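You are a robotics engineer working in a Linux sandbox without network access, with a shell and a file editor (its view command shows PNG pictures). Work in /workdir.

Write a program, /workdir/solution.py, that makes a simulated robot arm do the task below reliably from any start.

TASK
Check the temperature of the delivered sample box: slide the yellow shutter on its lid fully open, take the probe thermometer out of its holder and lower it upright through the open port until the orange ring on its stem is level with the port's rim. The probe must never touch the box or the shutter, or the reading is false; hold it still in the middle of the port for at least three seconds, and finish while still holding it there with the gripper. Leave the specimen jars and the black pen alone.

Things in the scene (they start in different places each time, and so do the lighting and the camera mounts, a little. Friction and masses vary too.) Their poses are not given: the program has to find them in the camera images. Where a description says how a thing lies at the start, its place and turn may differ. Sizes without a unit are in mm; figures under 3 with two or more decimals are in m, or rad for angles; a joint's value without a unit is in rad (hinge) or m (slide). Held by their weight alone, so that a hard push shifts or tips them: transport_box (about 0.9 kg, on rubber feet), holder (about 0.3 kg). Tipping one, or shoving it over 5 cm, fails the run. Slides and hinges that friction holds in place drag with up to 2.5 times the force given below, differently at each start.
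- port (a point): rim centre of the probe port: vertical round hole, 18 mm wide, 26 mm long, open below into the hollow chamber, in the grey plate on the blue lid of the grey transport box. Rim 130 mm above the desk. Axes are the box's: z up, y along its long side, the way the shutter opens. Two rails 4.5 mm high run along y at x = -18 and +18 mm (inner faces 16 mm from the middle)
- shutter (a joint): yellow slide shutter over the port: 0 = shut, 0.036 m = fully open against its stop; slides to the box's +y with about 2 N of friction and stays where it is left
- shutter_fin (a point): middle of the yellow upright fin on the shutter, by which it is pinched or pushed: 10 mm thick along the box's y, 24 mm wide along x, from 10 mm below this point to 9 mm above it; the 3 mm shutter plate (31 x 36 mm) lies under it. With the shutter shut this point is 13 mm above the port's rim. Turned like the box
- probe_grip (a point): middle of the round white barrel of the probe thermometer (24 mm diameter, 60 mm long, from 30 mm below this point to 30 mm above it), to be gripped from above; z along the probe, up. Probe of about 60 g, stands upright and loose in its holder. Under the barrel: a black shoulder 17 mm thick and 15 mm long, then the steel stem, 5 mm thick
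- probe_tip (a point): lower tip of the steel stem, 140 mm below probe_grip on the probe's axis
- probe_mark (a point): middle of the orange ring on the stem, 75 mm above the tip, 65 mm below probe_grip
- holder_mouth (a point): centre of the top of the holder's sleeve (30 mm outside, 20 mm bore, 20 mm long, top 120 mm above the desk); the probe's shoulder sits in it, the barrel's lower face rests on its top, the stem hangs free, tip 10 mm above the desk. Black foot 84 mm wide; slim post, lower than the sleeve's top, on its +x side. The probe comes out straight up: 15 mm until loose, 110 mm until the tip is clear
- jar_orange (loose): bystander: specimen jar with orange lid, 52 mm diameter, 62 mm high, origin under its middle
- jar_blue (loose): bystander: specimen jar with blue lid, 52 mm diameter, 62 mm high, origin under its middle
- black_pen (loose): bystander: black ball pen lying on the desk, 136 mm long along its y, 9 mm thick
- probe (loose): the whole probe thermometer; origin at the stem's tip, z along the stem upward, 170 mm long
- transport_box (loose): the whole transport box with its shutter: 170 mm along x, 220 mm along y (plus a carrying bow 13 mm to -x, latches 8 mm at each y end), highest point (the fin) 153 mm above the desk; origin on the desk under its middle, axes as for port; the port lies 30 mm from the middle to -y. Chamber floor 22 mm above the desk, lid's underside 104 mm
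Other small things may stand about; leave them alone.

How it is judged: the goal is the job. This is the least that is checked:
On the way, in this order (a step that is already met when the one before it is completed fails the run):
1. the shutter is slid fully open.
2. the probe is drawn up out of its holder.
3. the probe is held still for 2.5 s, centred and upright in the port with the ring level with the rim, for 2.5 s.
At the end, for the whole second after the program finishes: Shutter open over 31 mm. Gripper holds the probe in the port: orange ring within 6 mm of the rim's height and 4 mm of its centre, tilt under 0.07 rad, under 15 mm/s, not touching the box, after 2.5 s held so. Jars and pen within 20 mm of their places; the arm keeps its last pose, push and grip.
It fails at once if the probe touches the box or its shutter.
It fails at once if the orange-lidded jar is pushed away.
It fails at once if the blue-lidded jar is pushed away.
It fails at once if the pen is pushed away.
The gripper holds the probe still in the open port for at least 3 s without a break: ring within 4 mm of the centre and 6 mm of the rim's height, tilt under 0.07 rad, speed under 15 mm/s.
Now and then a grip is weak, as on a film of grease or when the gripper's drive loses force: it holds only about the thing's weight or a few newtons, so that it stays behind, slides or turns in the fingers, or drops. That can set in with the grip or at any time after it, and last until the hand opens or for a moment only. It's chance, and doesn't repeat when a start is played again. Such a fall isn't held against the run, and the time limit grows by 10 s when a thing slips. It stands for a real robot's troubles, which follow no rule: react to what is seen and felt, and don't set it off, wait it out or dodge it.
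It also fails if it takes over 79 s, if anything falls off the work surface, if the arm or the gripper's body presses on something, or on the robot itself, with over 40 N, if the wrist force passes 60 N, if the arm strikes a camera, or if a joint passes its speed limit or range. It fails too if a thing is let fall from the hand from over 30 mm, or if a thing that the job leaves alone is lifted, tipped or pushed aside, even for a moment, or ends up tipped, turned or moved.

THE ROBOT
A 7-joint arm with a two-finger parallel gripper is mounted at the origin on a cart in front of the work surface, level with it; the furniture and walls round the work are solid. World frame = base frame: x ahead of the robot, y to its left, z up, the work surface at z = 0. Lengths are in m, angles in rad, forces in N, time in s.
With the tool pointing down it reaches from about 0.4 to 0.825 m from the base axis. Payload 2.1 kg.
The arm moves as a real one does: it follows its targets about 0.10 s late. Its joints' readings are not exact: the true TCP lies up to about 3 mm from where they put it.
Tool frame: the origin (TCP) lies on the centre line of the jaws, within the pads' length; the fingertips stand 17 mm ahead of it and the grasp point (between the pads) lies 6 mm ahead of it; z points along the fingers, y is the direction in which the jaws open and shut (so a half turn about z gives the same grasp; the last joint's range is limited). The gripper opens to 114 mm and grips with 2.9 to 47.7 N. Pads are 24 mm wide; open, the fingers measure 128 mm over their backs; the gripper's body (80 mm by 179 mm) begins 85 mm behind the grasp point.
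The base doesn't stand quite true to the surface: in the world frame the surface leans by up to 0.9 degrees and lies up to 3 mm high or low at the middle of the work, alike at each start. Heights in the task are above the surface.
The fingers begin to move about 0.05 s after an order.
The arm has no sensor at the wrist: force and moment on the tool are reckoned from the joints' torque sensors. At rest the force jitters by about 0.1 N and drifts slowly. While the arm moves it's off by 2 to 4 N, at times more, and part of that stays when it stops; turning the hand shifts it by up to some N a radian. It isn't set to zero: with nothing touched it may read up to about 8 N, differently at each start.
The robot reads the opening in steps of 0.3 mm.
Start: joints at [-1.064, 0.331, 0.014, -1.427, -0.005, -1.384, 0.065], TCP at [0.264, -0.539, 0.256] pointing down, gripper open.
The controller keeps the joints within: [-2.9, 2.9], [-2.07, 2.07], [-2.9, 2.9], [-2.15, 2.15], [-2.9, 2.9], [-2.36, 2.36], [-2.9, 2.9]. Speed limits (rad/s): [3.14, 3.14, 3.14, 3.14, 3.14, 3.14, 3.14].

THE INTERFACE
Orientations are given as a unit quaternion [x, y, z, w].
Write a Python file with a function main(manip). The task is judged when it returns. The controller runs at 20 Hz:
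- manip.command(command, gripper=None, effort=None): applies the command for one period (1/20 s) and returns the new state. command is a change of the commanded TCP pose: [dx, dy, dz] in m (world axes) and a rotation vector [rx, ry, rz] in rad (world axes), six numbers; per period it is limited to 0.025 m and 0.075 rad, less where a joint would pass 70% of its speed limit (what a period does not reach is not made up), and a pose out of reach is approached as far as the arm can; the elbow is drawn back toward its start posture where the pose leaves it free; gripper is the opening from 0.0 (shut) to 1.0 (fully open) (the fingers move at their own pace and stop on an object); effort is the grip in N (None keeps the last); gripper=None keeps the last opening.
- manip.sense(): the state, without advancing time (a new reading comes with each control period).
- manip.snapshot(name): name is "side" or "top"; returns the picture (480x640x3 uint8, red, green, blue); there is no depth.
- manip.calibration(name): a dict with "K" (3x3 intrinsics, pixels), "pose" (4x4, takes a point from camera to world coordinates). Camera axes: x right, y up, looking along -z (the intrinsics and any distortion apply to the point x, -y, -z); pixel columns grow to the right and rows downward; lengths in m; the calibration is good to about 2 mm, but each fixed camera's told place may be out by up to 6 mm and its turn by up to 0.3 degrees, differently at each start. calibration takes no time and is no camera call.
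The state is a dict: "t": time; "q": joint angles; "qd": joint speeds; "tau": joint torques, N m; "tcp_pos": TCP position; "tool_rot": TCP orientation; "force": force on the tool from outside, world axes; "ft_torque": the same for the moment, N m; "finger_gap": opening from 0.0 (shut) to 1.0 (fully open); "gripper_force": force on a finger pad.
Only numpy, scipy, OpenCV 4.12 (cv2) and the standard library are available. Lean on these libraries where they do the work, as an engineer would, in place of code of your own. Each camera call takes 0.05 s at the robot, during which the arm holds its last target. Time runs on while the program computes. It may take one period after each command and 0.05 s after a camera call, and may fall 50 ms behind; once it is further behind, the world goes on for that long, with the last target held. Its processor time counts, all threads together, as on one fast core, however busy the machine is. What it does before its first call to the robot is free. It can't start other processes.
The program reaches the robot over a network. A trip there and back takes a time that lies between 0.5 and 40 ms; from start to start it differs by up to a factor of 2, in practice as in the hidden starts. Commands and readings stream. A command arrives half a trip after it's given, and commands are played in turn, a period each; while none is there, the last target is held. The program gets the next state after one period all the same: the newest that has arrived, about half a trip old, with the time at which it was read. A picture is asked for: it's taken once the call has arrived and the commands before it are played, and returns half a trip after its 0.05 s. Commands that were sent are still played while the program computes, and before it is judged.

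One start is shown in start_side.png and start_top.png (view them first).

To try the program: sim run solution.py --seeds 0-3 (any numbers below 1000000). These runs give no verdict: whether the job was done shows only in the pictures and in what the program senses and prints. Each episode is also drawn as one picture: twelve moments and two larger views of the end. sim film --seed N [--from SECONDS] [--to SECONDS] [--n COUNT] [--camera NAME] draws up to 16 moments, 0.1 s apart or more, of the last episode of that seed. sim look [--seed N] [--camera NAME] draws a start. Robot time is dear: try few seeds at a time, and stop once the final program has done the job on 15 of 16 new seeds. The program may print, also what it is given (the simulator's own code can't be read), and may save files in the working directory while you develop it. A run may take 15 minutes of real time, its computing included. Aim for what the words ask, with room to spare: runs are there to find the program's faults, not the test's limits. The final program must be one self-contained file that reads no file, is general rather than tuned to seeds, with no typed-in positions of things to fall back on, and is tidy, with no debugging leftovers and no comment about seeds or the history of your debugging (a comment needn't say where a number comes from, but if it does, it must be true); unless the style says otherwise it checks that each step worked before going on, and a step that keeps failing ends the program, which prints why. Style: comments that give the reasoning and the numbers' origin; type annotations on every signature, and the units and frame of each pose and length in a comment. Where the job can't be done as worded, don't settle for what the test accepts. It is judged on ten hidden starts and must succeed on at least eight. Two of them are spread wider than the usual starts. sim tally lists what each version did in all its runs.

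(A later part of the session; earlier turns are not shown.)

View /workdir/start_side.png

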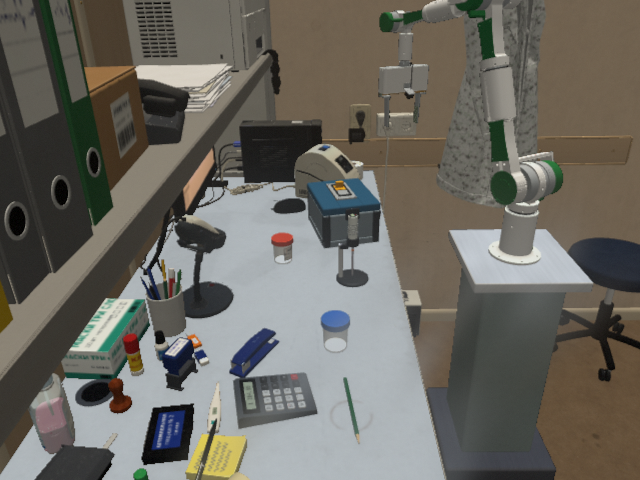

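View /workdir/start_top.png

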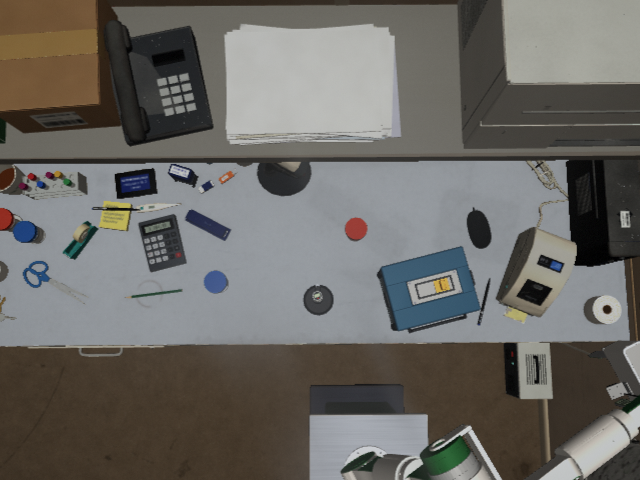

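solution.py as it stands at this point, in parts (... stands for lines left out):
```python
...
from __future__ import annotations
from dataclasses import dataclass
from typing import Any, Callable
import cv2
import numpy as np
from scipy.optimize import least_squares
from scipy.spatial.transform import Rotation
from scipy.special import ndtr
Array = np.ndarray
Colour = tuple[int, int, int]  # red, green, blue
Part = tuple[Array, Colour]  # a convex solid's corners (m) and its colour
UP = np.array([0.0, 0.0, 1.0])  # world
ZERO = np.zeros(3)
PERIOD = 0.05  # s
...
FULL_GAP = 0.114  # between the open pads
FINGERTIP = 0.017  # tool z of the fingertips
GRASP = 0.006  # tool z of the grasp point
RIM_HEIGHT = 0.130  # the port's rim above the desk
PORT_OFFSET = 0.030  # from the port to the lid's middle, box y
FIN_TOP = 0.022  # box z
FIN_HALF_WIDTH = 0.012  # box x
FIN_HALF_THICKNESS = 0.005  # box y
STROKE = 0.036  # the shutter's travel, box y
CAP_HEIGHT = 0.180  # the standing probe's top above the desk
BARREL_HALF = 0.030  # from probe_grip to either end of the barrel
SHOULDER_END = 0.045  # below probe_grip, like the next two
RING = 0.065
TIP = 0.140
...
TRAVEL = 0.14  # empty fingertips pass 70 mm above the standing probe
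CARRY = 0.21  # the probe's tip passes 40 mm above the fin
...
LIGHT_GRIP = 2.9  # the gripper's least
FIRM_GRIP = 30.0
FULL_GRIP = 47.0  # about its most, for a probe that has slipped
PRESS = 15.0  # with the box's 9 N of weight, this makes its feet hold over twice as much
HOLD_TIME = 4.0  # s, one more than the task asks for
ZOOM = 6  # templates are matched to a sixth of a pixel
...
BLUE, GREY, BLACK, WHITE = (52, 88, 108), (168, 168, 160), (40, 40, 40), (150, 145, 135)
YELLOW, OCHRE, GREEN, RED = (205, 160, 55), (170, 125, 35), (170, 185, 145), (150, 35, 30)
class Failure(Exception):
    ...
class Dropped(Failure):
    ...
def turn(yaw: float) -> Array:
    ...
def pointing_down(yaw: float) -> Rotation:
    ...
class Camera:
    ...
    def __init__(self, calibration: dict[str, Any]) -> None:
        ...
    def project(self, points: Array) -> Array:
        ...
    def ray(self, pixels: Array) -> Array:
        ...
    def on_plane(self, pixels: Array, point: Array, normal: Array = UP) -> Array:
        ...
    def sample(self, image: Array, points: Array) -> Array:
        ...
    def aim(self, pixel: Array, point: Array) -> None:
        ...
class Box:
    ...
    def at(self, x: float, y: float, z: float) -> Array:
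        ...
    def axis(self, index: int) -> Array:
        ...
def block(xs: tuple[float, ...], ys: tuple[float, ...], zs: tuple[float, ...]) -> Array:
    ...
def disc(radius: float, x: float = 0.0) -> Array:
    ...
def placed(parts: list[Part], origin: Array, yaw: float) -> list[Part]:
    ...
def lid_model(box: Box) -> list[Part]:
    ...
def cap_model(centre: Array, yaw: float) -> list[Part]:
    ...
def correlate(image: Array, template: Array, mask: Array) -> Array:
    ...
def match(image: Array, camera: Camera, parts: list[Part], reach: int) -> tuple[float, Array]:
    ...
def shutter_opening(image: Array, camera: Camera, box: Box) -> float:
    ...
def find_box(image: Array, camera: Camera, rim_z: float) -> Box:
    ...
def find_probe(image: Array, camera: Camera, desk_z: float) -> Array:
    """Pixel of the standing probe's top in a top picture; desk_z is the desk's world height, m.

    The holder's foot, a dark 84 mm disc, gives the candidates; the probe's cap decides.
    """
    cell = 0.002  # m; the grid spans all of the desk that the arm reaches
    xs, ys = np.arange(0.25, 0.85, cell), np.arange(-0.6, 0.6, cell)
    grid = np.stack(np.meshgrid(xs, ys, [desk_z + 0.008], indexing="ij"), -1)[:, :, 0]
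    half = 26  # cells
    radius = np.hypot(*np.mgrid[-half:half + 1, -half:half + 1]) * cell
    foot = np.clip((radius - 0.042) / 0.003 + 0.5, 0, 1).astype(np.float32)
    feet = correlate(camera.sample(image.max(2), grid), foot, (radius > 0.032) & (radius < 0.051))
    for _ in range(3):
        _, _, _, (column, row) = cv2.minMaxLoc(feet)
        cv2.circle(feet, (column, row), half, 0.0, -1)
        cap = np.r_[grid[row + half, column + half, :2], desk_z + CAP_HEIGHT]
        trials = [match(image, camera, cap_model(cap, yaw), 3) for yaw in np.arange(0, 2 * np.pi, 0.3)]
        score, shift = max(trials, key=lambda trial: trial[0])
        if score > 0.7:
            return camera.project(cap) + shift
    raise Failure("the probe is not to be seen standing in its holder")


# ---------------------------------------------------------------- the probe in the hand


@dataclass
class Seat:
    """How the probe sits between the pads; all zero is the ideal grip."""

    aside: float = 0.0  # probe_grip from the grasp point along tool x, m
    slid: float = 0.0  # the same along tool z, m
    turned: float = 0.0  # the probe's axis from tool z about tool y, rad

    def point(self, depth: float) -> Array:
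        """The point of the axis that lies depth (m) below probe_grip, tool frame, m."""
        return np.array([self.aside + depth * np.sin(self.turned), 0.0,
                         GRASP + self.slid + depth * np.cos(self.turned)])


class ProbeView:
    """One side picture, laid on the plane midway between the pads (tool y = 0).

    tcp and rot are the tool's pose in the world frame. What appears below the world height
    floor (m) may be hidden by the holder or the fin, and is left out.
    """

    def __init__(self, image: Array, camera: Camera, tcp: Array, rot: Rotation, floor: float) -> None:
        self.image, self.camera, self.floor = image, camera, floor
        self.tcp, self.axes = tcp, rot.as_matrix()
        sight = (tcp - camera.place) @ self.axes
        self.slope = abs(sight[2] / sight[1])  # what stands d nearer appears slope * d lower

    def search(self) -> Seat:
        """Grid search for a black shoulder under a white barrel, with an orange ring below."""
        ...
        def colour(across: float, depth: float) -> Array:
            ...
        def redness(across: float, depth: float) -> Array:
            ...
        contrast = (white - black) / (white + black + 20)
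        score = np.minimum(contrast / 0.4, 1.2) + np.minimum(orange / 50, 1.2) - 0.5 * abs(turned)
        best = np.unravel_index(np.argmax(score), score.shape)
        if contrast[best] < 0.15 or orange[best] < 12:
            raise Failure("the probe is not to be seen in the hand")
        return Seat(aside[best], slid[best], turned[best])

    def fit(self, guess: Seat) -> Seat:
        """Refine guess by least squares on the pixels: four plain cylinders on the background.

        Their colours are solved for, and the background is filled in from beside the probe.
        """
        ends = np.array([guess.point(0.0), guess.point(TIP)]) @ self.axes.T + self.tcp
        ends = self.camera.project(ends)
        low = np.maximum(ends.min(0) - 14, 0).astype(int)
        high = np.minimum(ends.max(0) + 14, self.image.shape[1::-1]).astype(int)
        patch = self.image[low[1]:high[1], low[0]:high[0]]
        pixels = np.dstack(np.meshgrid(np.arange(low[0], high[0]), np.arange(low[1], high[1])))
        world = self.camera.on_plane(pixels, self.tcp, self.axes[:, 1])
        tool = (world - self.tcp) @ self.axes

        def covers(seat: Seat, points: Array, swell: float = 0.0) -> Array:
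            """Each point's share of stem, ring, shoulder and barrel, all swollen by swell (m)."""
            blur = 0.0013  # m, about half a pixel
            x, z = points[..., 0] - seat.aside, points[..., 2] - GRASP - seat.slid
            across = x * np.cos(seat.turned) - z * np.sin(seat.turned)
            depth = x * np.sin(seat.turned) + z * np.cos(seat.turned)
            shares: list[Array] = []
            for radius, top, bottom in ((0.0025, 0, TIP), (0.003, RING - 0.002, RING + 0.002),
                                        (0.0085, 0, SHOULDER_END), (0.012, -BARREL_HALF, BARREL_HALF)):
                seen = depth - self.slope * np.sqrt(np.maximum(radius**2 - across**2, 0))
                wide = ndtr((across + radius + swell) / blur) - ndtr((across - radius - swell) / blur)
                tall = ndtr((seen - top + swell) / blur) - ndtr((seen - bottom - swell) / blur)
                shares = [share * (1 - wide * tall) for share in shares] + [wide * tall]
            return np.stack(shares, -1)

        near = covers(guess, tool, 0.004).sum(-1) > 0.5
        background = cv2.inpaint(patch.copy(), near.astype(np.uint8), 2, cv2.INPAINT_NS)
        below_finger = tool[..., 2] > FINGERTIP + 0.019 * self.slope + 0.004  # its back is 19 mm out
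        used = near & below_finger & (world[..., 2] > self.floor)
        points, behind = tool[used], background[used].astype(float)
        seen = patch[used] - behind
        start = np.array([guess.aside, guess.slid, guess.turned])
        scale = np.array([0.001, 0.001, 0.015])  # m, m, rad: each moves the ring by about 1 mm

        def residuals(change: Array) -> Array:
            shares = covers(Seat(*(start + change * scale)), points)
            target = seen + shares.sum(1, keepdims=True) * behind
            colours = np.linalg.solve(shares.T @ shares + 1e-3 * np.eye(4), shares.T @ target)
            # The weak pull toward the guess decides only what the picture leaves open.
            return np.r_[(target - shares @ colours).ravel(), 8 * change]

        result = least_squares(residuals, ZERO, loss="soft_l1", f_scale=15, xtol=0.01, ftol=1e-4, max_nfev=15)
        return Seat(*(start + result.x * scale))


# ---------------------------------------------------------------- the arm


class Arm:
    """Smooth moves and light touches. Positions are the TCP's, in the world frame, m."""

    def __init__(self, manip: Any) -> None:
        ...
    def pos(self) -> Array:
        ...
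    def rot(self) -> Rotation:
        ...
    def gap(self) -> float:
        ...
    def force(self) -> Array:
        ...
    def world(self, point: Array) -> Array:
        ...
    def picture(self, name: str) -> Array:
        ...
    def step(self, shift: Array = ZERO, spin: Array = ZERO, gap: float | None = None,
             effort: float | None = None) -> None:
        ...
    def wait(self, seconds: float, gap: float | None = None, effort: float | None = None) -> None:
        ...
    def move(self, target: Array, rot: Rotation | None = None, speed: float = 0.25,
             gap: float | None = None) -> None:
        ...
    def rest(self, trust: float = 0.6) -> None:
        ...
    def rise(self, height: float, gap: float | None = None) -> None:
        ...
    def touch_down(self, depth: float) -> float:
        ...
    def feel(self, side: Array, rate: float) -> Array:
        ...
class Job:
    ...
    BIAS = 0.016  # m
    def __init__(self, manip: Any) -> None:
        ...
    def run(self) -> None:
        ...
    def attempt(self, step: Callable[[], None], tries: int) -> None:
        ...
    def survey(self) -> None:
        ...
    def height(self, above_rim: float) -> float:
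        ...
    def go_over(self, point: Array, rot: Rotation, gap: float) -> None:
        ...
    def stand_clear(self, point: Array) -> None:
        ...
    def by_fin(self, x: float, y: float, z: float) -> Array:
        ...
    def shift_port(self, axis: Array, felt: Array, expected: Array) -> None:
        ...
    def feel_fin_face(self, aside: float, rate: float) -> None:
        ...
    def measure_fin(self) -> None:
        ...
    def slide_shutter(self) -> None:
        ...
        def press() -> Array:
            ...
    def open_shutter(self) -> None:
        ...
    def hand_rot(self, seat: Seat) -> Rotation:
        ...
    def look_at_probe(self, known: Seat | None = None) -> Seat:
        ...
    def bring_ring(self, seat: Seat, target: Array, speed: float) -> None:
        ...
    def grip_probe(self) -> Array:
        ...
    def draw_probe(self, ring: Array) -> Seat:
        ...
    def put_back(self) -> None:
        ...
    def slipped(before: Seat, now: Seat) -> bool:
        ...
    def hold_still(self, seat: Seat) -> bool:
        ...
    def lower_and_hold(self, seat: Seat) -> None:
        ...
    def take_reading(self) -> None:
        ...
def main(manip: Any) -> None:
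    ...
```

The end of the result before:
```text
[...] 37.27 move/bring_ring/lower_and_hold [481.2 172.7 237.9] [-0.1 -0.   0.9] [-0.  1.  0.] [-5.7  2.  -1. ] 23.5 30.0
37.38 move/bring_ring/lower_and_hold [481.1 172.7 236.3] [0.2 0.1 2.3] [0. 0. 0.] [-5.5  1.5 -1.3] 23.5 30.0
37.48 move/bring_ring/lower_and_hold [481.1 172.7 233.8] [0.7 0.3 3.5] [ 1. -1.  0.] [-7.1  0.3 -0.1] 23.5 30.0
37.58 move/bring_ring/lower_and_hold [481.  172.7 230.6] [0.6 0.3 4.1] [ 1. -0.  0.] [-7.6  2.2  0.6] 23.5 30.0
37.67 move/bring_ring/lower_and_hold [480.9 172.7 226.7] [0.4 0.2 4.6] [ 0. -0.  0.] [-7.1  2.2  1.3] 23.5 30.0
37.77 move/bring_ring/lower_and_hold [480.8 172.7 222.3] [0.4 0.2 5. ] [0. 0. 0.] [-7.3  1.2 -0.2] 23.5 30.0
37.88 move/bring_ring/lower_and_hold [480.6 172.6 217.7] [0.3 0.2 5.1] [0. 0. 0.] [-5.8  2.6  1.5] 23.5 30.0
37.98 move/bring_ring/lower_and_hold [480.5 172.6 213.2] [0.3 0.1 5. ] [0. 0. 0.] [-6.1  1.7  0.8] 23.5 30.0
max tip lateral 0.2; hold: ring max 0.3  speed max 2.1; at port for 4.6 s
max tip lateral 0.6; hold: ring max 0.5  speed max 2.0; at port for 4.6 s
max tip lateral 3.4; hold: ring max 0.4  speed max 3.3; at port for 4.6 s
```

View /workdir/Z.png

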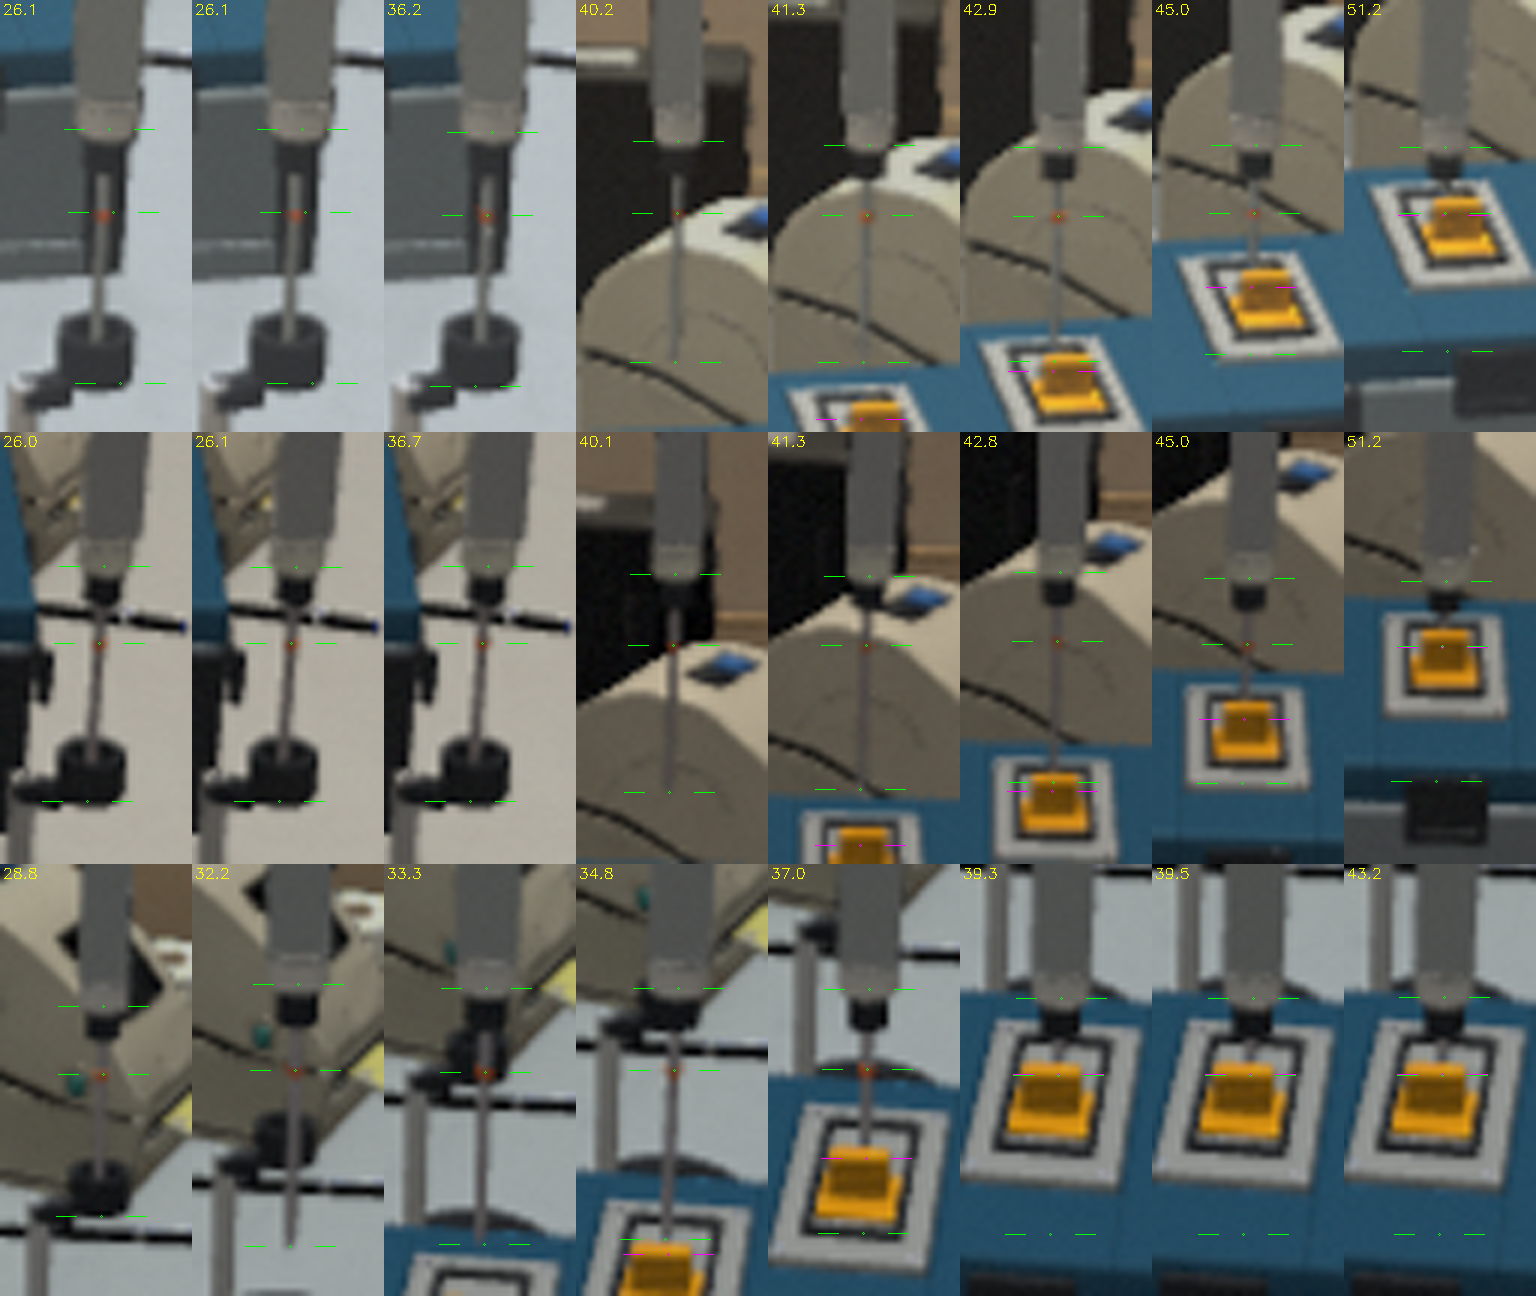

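```bash
cd /workdir; cat > bench.py <<'E'
import importlib,sys,pickle,glob,numpy as np,cv2,inspect
from scipy.spatial.transform import Rotation
S=importlib.import_module(sys.argv[1]);np.set_printoptions(suppress=True,linewidth=200,precision=1)
NEW='earlier' in inspect.signature(S.ProbeView.__init__).parameters
def view(im,bg,c,p,r,fl): return S.ProbeView(im,bg,c,p,r,fl) if NEW else S.ProbeView(im,c,p,r,fl)
def drum(r,a,b):
    t=np.linspace(0,2*np.pi,24,endpoint=False);return np.vstack([np.c_[r*np.cos(t),r*np.sin(t),np.full(24,h)] for h in(a,b)])/1e3
def render(bg,c,p,r,seat,k,rng):
    Z=6;uv=np.round(c.project(p-[0,0,.07])).astype(int)-[45,70];uv=np.maximum(uv,0);P=bg[uv[1]:uv[1]+140,uv[0]:uv[0]+90].astype(np.float32)
    cv=np.zeros((P.shape[0]*Z,P.shape[1]*Z,4),np.uint8);R=Rotation.from_euler('y',seat.turned);g=rng.uniform(.6,1.05)
    W=np.array([180,176,160])*k
    parts=[(drum(2.5,67,140),np.array([170,165,160])*k*g),(drum(3,63,67),np.array([210,95,45])*k),(drum(2.5,45,63),np.array([170,165,160])*k*g),(drum(8.5,30,45),np.array([35,35,35])),(drum(12,-30,30),W)]
    parts=[(R.apply(q)+seat.point(0),col) for q,col in parts];sg=np.sign(r.inv().apply(c.place-p)[1])
    parts.append((S.block((-12,12),(12*sg,19*sg),(-80,17)),np.array([135,135,135])*k))
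    for q,col in parts:
        u=(c.project(p+r.apply(q))-uv+.5)*Z-.5;cv2.fillConvexPoly(cv,cv2.convexHull(np.round(u*16).astype(np.int32)),(*map(int,col),255),shift=4)
    cv=cv2.resize(cv2.GaussianBlur(cv.astype(np.float32),(0,0),2.7),P.shape[1::-1],interpolation=cv2.INTER_AREA)
    o=bg.copy();o[uv[1]:uv[1]+140,uv[0]:uv[0]+90]=np.clip(P*(1-cv[...,3:]/255)+cv[...,:3]+rng.normal(0,1.5,P.shape),0,255);return o
rng=np.random.default_rng(0);E={'port':[],'holder':[],'turned':[]};H=[];real=[]
for f in sorted(glob.glob('data/r_*.pkl')):
    d=pickle.load(open(f,'rb'));c=S.Camera(d['cside']);c.K,c.place,c.axes=d['side'];port=d['box'][0]
    if len(d['seats'])<6:continue
    bg=[p[2] for p in d['pics'] if p[0]=='open_shutter' and p[1]=='side'][-1];out=[];hold=[]
    for i,*st in d['seats']:
        _,_,im,s=d['pics'][i];r=Rotation.from_quat(s['tool_rot']);v=view(im,bg,c,s['tcp_pos'],r,port[2]+.013)
        if s['tcp_pos'][2]>port[2]+.095:
            try:seat=v.fit(v.search())
            except S.Failure:print('fail',f,s['t']);continue
            out.append([seat.point(.065)[0]*1e3,seat.turned*1e3,seat.slid*1e3])
        else: hold.append((v.fit(seat).point(.045)-seat.point(.045))*1e3)
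    out=np.array(out)
    if '-v' in sys.argv:print('ring',out[:,0],'tilt',out[:,1].round(),'slid',out[:,2],'hold',np.abs(hold).max(0)[[0,2]] if hold else '')
    real.append(out[-4:]-np.median(out[-4:],0));H+=hold
    last=d['pics'][d['seats'][-1][0]][2];first=d['pics'][d['seats'][0][0]][3]['tcp_pos'];r=Rotation.from_quat(d['log'][-1][3]['tool_rot']);k=np.percentile(bg[300:330,300:380],50)/165
    for kind in E:
      for n in range(25):
        p=first+np.r_[rng.uniform(.02,.1)*rng.choice([-1,1]),0,0] if kind=='holder' else port+[rng.uniform(-.05,.05),0,.071+rng.choice([.04,.081,.105,.139])]
        t=S.Seat(rng.uniform(-.003,.003),rng.uniform(-.003,.015),rng.uniform(-.2,.2) if kind=='turned' else rng.uniform(-.02,.02))
        im=render(bg,c,p,r,t,k,rng);b=bg if kind!='holder' else 255-bg
        try:v=view(im,b,c,p,r,port[2]+.013);e=v.fit(v.search());E[kind].append(np.abs([(e.point(.065)-t.point(.065))[0],(e.point(.14)-t.point(.14))[0],e.slid-t.slid])*1e3)
        except S.Failure:E[kind].append([99,99,99])
for k,e in E.items():e=np.array(e);print(k,'ring,tip,slid 50/95/99/max:',*np.percentile(e,[50,95,99,100],axis=0),'fails',(e[:,0]==99).sum())
real=np.vstack(real);print('real scatter',real.std(0),np.abs(real).max(0),'hold',np.percentile(np.abs(H),[50,99,100],axis=0)[:,[0,2]].ravel())
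E
cp solution.py old1.py; python3 bench.py old1 -v
```

```text
ring [-0.5 -1.3 -1.2 -1.4 -1.1] tilt [-10.  -2. -14. -12. -15.] slid [2.4 2.7 2.8 2.3 3.1] hold [0.6 1. ]
ring [-0.8 -0.1 -0.1 -0.   0. ] tilt [  0. -11. -11.  -7. -13.] slid [-1.2 -0.5 -0.5 -0.7 -0.8] hold [0.2 0.4]
ring [1.2 2.  1.7 1.3 1.2] tilt [-21. -14.  -7. -10. -25.] slid [-1.2  5.8  5.8  5.4  5. ] hold [0.8 0.3]
ring [-0.2 -0.4 -0.2 -0.1 -0.1] tilt [-1.  2. -5. -0. 10.] slid [1.  1.5 1.3 1.4 1.6] hold [0.5 0.4]
ring [1.4 2.  2.  1.8 2. ] tilt [-0. -9. -9. -3. -2.] slid [1.5 1.4 1.3 0.7 0.8] hold [0.5 0.4]
ring [-2.4 -0.9 -1.2 -0.8 -0.5] tilt [-18.   1. -18.   6.   0.] slid [-0.7 -0.7 -0.3 -0.6 -0.8] hold [0.2 1. ]
ring [1.  1.  1.1 0.6 0.7 0.6 0.8] tilt [-3. -2. -1. -5.  1.  2.  2.] slid [1.3 1.6 1.  0.1 0.1 0.5 0.3] hold [0.4 0.2]
ring [1.4 0.5 1.4 0.7 1.2] tilt [-17.  -4. -23.  -3.  -2.] slid [1.6 1.3 2.1 1.7 1.8] hold [0.1 0.7]
ring [0.5 1.  1.1 0.8 0.6] tilt [-23.  -7.  -0.   0.  -5.] slid [ 1.5 -0.3 -0.6 -0.8 -1. ] hold [0.2 0.3]
ring [0.6 1.6 1.7 1.3 1. ] tilt [-19.  11. -12. -12. -18.] slid [-1.6 -1.2 -1.4 -1.2 -1.4] hold [0.8 0.3]
ring [-5.2 -5.5 -1.1 -1.2 -1.2 -1.3 -1.5] tilt [-94. -90.   7.  -9.  -9.  -9.  -5.] slid [1.9 1.9 2.3 1.7 1.2 1.3 1.6] hold [0.3 1.2]
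port ring,tip,slid 50/95/99/max: [0.1 0.1 0.5] [0.3 0.7 0.7] [0.5 1.7 0.8] [1.3 4.7 1.1] fails 0
holder ring,tip,slid 50/95/99/max: [0.1 0.3 0.5] [0.5 1.8 0.7] [0.8 2.5 0.8] [1.7 4.2 1. ] fails 0
turned ring,tip,slid 50/95/99/max: [0.1 0.3 0.5] [0.5 2.2 0.7] [ 2.5 10.   0.8] [ 5.1 15.4  1.2] fails 0
real scatter [0.2 6.4 0.2] [ 0.5 22.2  0.6] hold [0.2 0.3 0.8 1.1 0.8 1.2]
```

```bash
cd /workdir; python3 - <<'E'
s=open('solution.py').read()
s=s.replace('''    tcp and rot are the tool's pose in the world frame. What appears below the world height
    floor (m) may be hidden by the holder or the fin, and is left out.
    """

    def __init__(self, image: Array, camera: Camera, tcp: Array, rot: Rotation, floor: float) -> None:
        self.image, self.camera, self.floor = image, camera, floor
''','''    earlier is a picture from before the probe was taken. tcp (m) and rot are the tool's pose in
    the world frame. What appears below the world height floor (m) may be hidden by the holder
    or the fin, and is left out.
    """

    def __init__(self, image: Array, earlier: Array, camera: Camera, tcp: Array, rot: Rotation,
                 floor: float) -> None:
        self.image, self.earlier, self.camera, self.floor = image, earlier, camera, floor
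''')
a=s.index('    def fit(self, guess');b=s.index('# ---------------------------------------------------------------- the arm')
s=s[:a]+'''    def covers(self, seat: Seat, points: Array, swell: float = 0.0) -> Array:
        """How much stem, ring, shoulder and barrel, swollen by swell (m), show at each tool point."""
        blur = 0.0013  # m, about half a pixel
        x, z = points[..., 0] - seat.aside, points[..., 2] - GRASP - seat.slid
        across = x * np.cos(seat.turned) - z * np.sin(seat.turned)
        depth = x * np.sin(seat.turned) + z * np.cos(seat.turned)
        shares: list[Array] = []
        for radius, top, bottom in ((0.0025, 0, TIP), (0.003, RING - 0.002, RING + 0.002),
                                    (0.0085, 0, SHOULDER_END), (0.012, -BARREL_HALF, BARREL_HALF)):
            seen = depth - self.slope * np.sqrt(np.maximum(radius**2 - across**2, 0))
            wide = ndtr((across + radius + swell) / blur) - ndtr((across - radius - swell) / blur)
            tall = ndtr((seen - top + swell) / blur) - ndtr((seen - bottom - swell) / blur)
            shares = [share * (1 - wide * tall) for share in shares] + [wide * tall]
        return np.stack(shares, -1)

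    def background(self, window: tuple[slice, slice], hidden: Array) -> tuple[Array, Array]:
        """What lies behind the hidden pixels of the window, and which of its rows are sure.

        A row is sure if the earlier picture still holds beside the probe; the others are
        filled in from the sides.
        """
        now, earlier = self.image[window], self.earlier[window]
        mask = hidden.astype(np.uint8)
        flanks = cv2.dilate(mask, np.ones((1, 3), np.uint8)) > mask
        sure = (cv2.absdiff(now, earlier).max(2) * flanks).max(1) < 20
        guessed = cv2.inpaint(now.copy(), mask, 2, cv2.INPAINT_NS)
        return np.where(sure[:, None, None], earlier, guessed).astype(float), sure

    def fit(self, guess: Seat) -> Seat:
        """Refine guess by least squares on the pixels: four plain cylinders on the background."""
        ends = self.camera.project(np.array([guess.point(0.0), guess.point(TIP)]) @ self.axes.T + self.tcp)
        left, top = np.maximum(ends.min(0) - 14, 0).astype(int)
        right, bottom = np.minimum(ends.max(0) + 14, self.image.shape[1::-1]).astype(int)
        window = np.s_[top:bottom, left:right]
        pixels = np.dstack(np.meshgrid(np.arange(left, right), np.arange(top, bottom)))
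        world = self.camera.on_plane(pixels, self.tcp, self.axes[:, 1])
        tool = (world - self.tcp) @ self.axes
        near = self.covers(guess, tool, 0.0035).sum(-1) > 0.5
        background, sure = self.background(window, near)
        below_finger = tool[..., 2] > FINGERTIP + 0.019 * self.slope + 0.004  # its back is 19 mm out
        used = near & below_finger & (world[..., 2] > self.floor)
        points, seen, behind = tool[used], self.image[window][used], background[used]
        weights = np.where(sure, 1.0, 0.5)[np.nonzero(used)[0], None]

        # The colours are fixed at the guess, so that the model cannot turn into something nearby.
        shares = self.covers(guess, points)
        own = seen - (1 - shares.sum(1, keepdims=True)) * behind
        colours = np.linalg.solve(shares.T @ shares + 1e-3 * np.eye(4), shares.T @ own).clip(0, 255)

        def changed(change: Array) -> Seat:
            """The guess with its ring moved aside and down (mm), and turned about it (0.01 rad)."""
            aside, down, turned = change * [0.001, 0.001, 0.01]
            return Seat(guess.aside + aside - turned * RING, guess.slid + down, guess.turned + turned)

        def residuals(change: Array) -> Array:
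            shares = self.covers(changed(change), points)
            drawn = shares @ colours + (1 - shares.sum(1, keepdims=True)) * behind
            # The weak pull toward the guess decides only what the picture leaves open.
            return np.r_[(weights * (seen - drawn)).ravel(), 6 * change]

        limits = np.array([3.0, 5.0, 6.0])
        return changed(least_squares(residuals, ZERO, bounds=(-limits, limits), loss="soft_l1", f_scale=15,
                                     xtol=0.005, ftol=1e-4, max_nfev=15).x)


'''+s[b:]
open('solution.py','w').write(s)
E
python3 bench.py solution -v
cat > twice.py <<'E'
from solution import *
import solution
_f=ProbeView.fit
ProbeView.fit=lambda s,g:_f(s,_f(s,g))
E
python3 bench.py twice -v
```

```text
ring [-0.6 -1.6 -1.1 -1.3 -1.1] tilt [-11. -40.  -5. -12.  -7.] slid [2.5 3.  2.6 2.2 2.8] hold [0.3 0.7]
ring [-0.9 -0.2 -0.   0.1  0.1] tilt [ -7. -10.  -8.  -7. -11.] slid [-1.2 -0.6 -0.5 -0.7 -0.9] hold [0.4 0.3]
ring [2.  2.4 1.8 1.6 1.4] tilt [ 11.  20.  -9.  -8. -12.] slid [-1.   5.8  5.9  5.3  5.1] hold [0.4 0.3]
ring [-0.2 -0.3 -0.1  0.1  0.2] tilt [-4.  4. -0.  5. -5.] slid [1.1 1.9 1.5 1.7 1.5] hold [0.3 0.3]
ring [1.5 2.1 2.  1.8 1.9] tilt [ -3. -10. -14.  -5.  -5.] slid [1.5 1.3 1.3 0.8 0.3] hold [0.6 0.2]
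ring [-1.9 -0.9 -0.1 -0.8 -0.6] tilt [-2. -1. 40.  0. -0.] slid [-0.7 -0.7 -0.4 -0.6 -0.9] hold [0.2 0.8]
ring [1.1 1.1 1.1 0.5 1.1 1.1 0.8] tilt [-3. -2. -2. -2.  9. -0.  2.] slid [1.6 1.6 1.4 0.1 0.3 0.5 0.3] hold [0.3 0.2]
ring [1.  0.7 1.7 1.3 1.4] tilt [-25.  -4. -12.  -4.  -6.] slid [1.9 1.1 1.6 1.7 1.7] hold [0.4 0.7]
ring [0.5 1.  1.1 0.8 0.7] tilt [-9. -6. -0.  0. -3.] slid [ 1.4 -0.4 -0.5 -0.6 -1. ] hold [0.2 0.6]
ring [0.5 1.5 1.6 1.3 1.1] tilt [-13.  -0. -10. -11. -10.] slid [-1.8 -1.2 -1.5 -1.2 -1.4] hold [0.5 0.2]
ring [-1.8 -0.9 -0.5 -1.2 -0.9 -1.1 -1.3] tilt [-40. -10.  -5.  -9.  -5.  -2.  -5.] slid [1.8 1.8 1.6 1.7 1.7 1.3 1.6] hold [0.6 0.8]
port ring,tip,slid 50/95/99/max: [0.  0.1 0.5] [0.1 0.3 0.7] [0.2 1.6 0.7] [0.7 4.1 0.8] fails 0
holder ring,tip,slid 50/95/99/max: [0.1 0.4 0.5] [0.6 1.8 0.7] [1.1 3.1 0.8] [1.3 5.1 0.9] fails 0
turned ring,tip,slid 50/95/99/max: [0.4 2.6 0.4] [ 2.2 10.6  0.6] [ 2.9 12.6  0.7] [ 3.6 14.   0.8] fails 0
real scatter [0.2 9.3 0.2] [ 0.7 39.9  0.8] hold [0.2 0.3 0.6 0.8 0.6 0.8]
ring [-0.5 -1.2 -1.  -1.3 -1. ] tilt [ -7.   2.  -4. -13.  -4.] slid [2.4 2.7 2.6 2.3 2.8] hold [0.4 0.7]
ring [-0.9 -0.2 -0.   0.1  0.1] tilt [ -6. -10.  -8.  -7. -11.] slid [-1.2 -0.5 -0.4 -0.7 -0.8] hold [0.4 0.4]
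ring [2.1 2.1 1.8 1.6 1.4] tilt [ 11.  -9. -11.  -9. -12.] slid [-1.2  5.7  6.   5.3  5.1] hold [0.4 0.3]
ring [-0.2 -0.4 -0.1  0.   0.2] tilt [-4.  4.  7.  5. -6.] slid [1.1 1.7 1.5 1.7 1.6] hold [0.2 0.4]
ring [1.6 2.1 1.9 1.8 1.9] tilt [ -3. -11. -14.  -5.  -5.] slid [1.5 1.3 1.4 0.8 0.3] hold [0.7 0.2]
ring [-2.  -0.9 -0.7 -0.8 -0.6] tilt [-5. -2. -5. -1.  0.] slid [-0.7 -0.6 -0.4 -0.7 -0.9] hold [0.2 0.9]
ring [1.  1.1 1.1 0.6 1.1 1.1 1. ] tilt [-3. -3. -3. -1.  8. -0. 10.] slid [1.6 1.7 1.4 0.1 0.2 0.5 0.3] hold [0.4 0.1]
ring [1.1 0.7 1.7 1.3 1.4] tilt [-20.  -4. -10.  -4.  -7.] slid [1.9 1.  1.6 1.7 1.7] hold [0.4 0.7]
ring [0.5 1.  1.1 0.9 0.7] tilt [-10.  -6.  -9.  -3.  -3.] slid [ 1.4 -0.4 -0.6 -0.7 -1. ] hold [0.3 0.6]
ring [0.6 1.3 1.6 1.3 1.1] tilt [-12.  -6. -10. -11.  -9.] slid [-1.9 -1.3 -1.5 -1.2 -1.4] hold [0.5 0.2]
ring [-0.8 -0.8 -0.6 -1.2 -0.9 -1.1 -1.4] tilt [-8. -8. -9. -9. -4. -2. -9.] slid [1.9 1.8 1.7 1.7 1.6 1.3 1.6] hold [0.7 0.9]
port ring,tip,slid 50/95/99/max: [0.  0.  0.6] [0.1 0.3 0.6] [0.1 0.5 0.7] [0.2 0.7 0.7] fails 0
holder ring,tip,slid 50/95/99/max: [0.1 0.3 0.5] [0.5 2.  0.7] [1.5 3.9 0.8] [2.6 7.1 1. ] fails 0
turned ring,tip,slid 50/95/99/max: [0.1 0.1 0.5] [1.5 5.5 0.6] [2.1 7.5 0.7] [ 4.7 13.8  0.7] fails 0
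real scatter [0.2 3.5 0.2] [ 0.7 10.6  0.8] hold [0.2 0.4 0.7 0.9 0.7 0.9]
```

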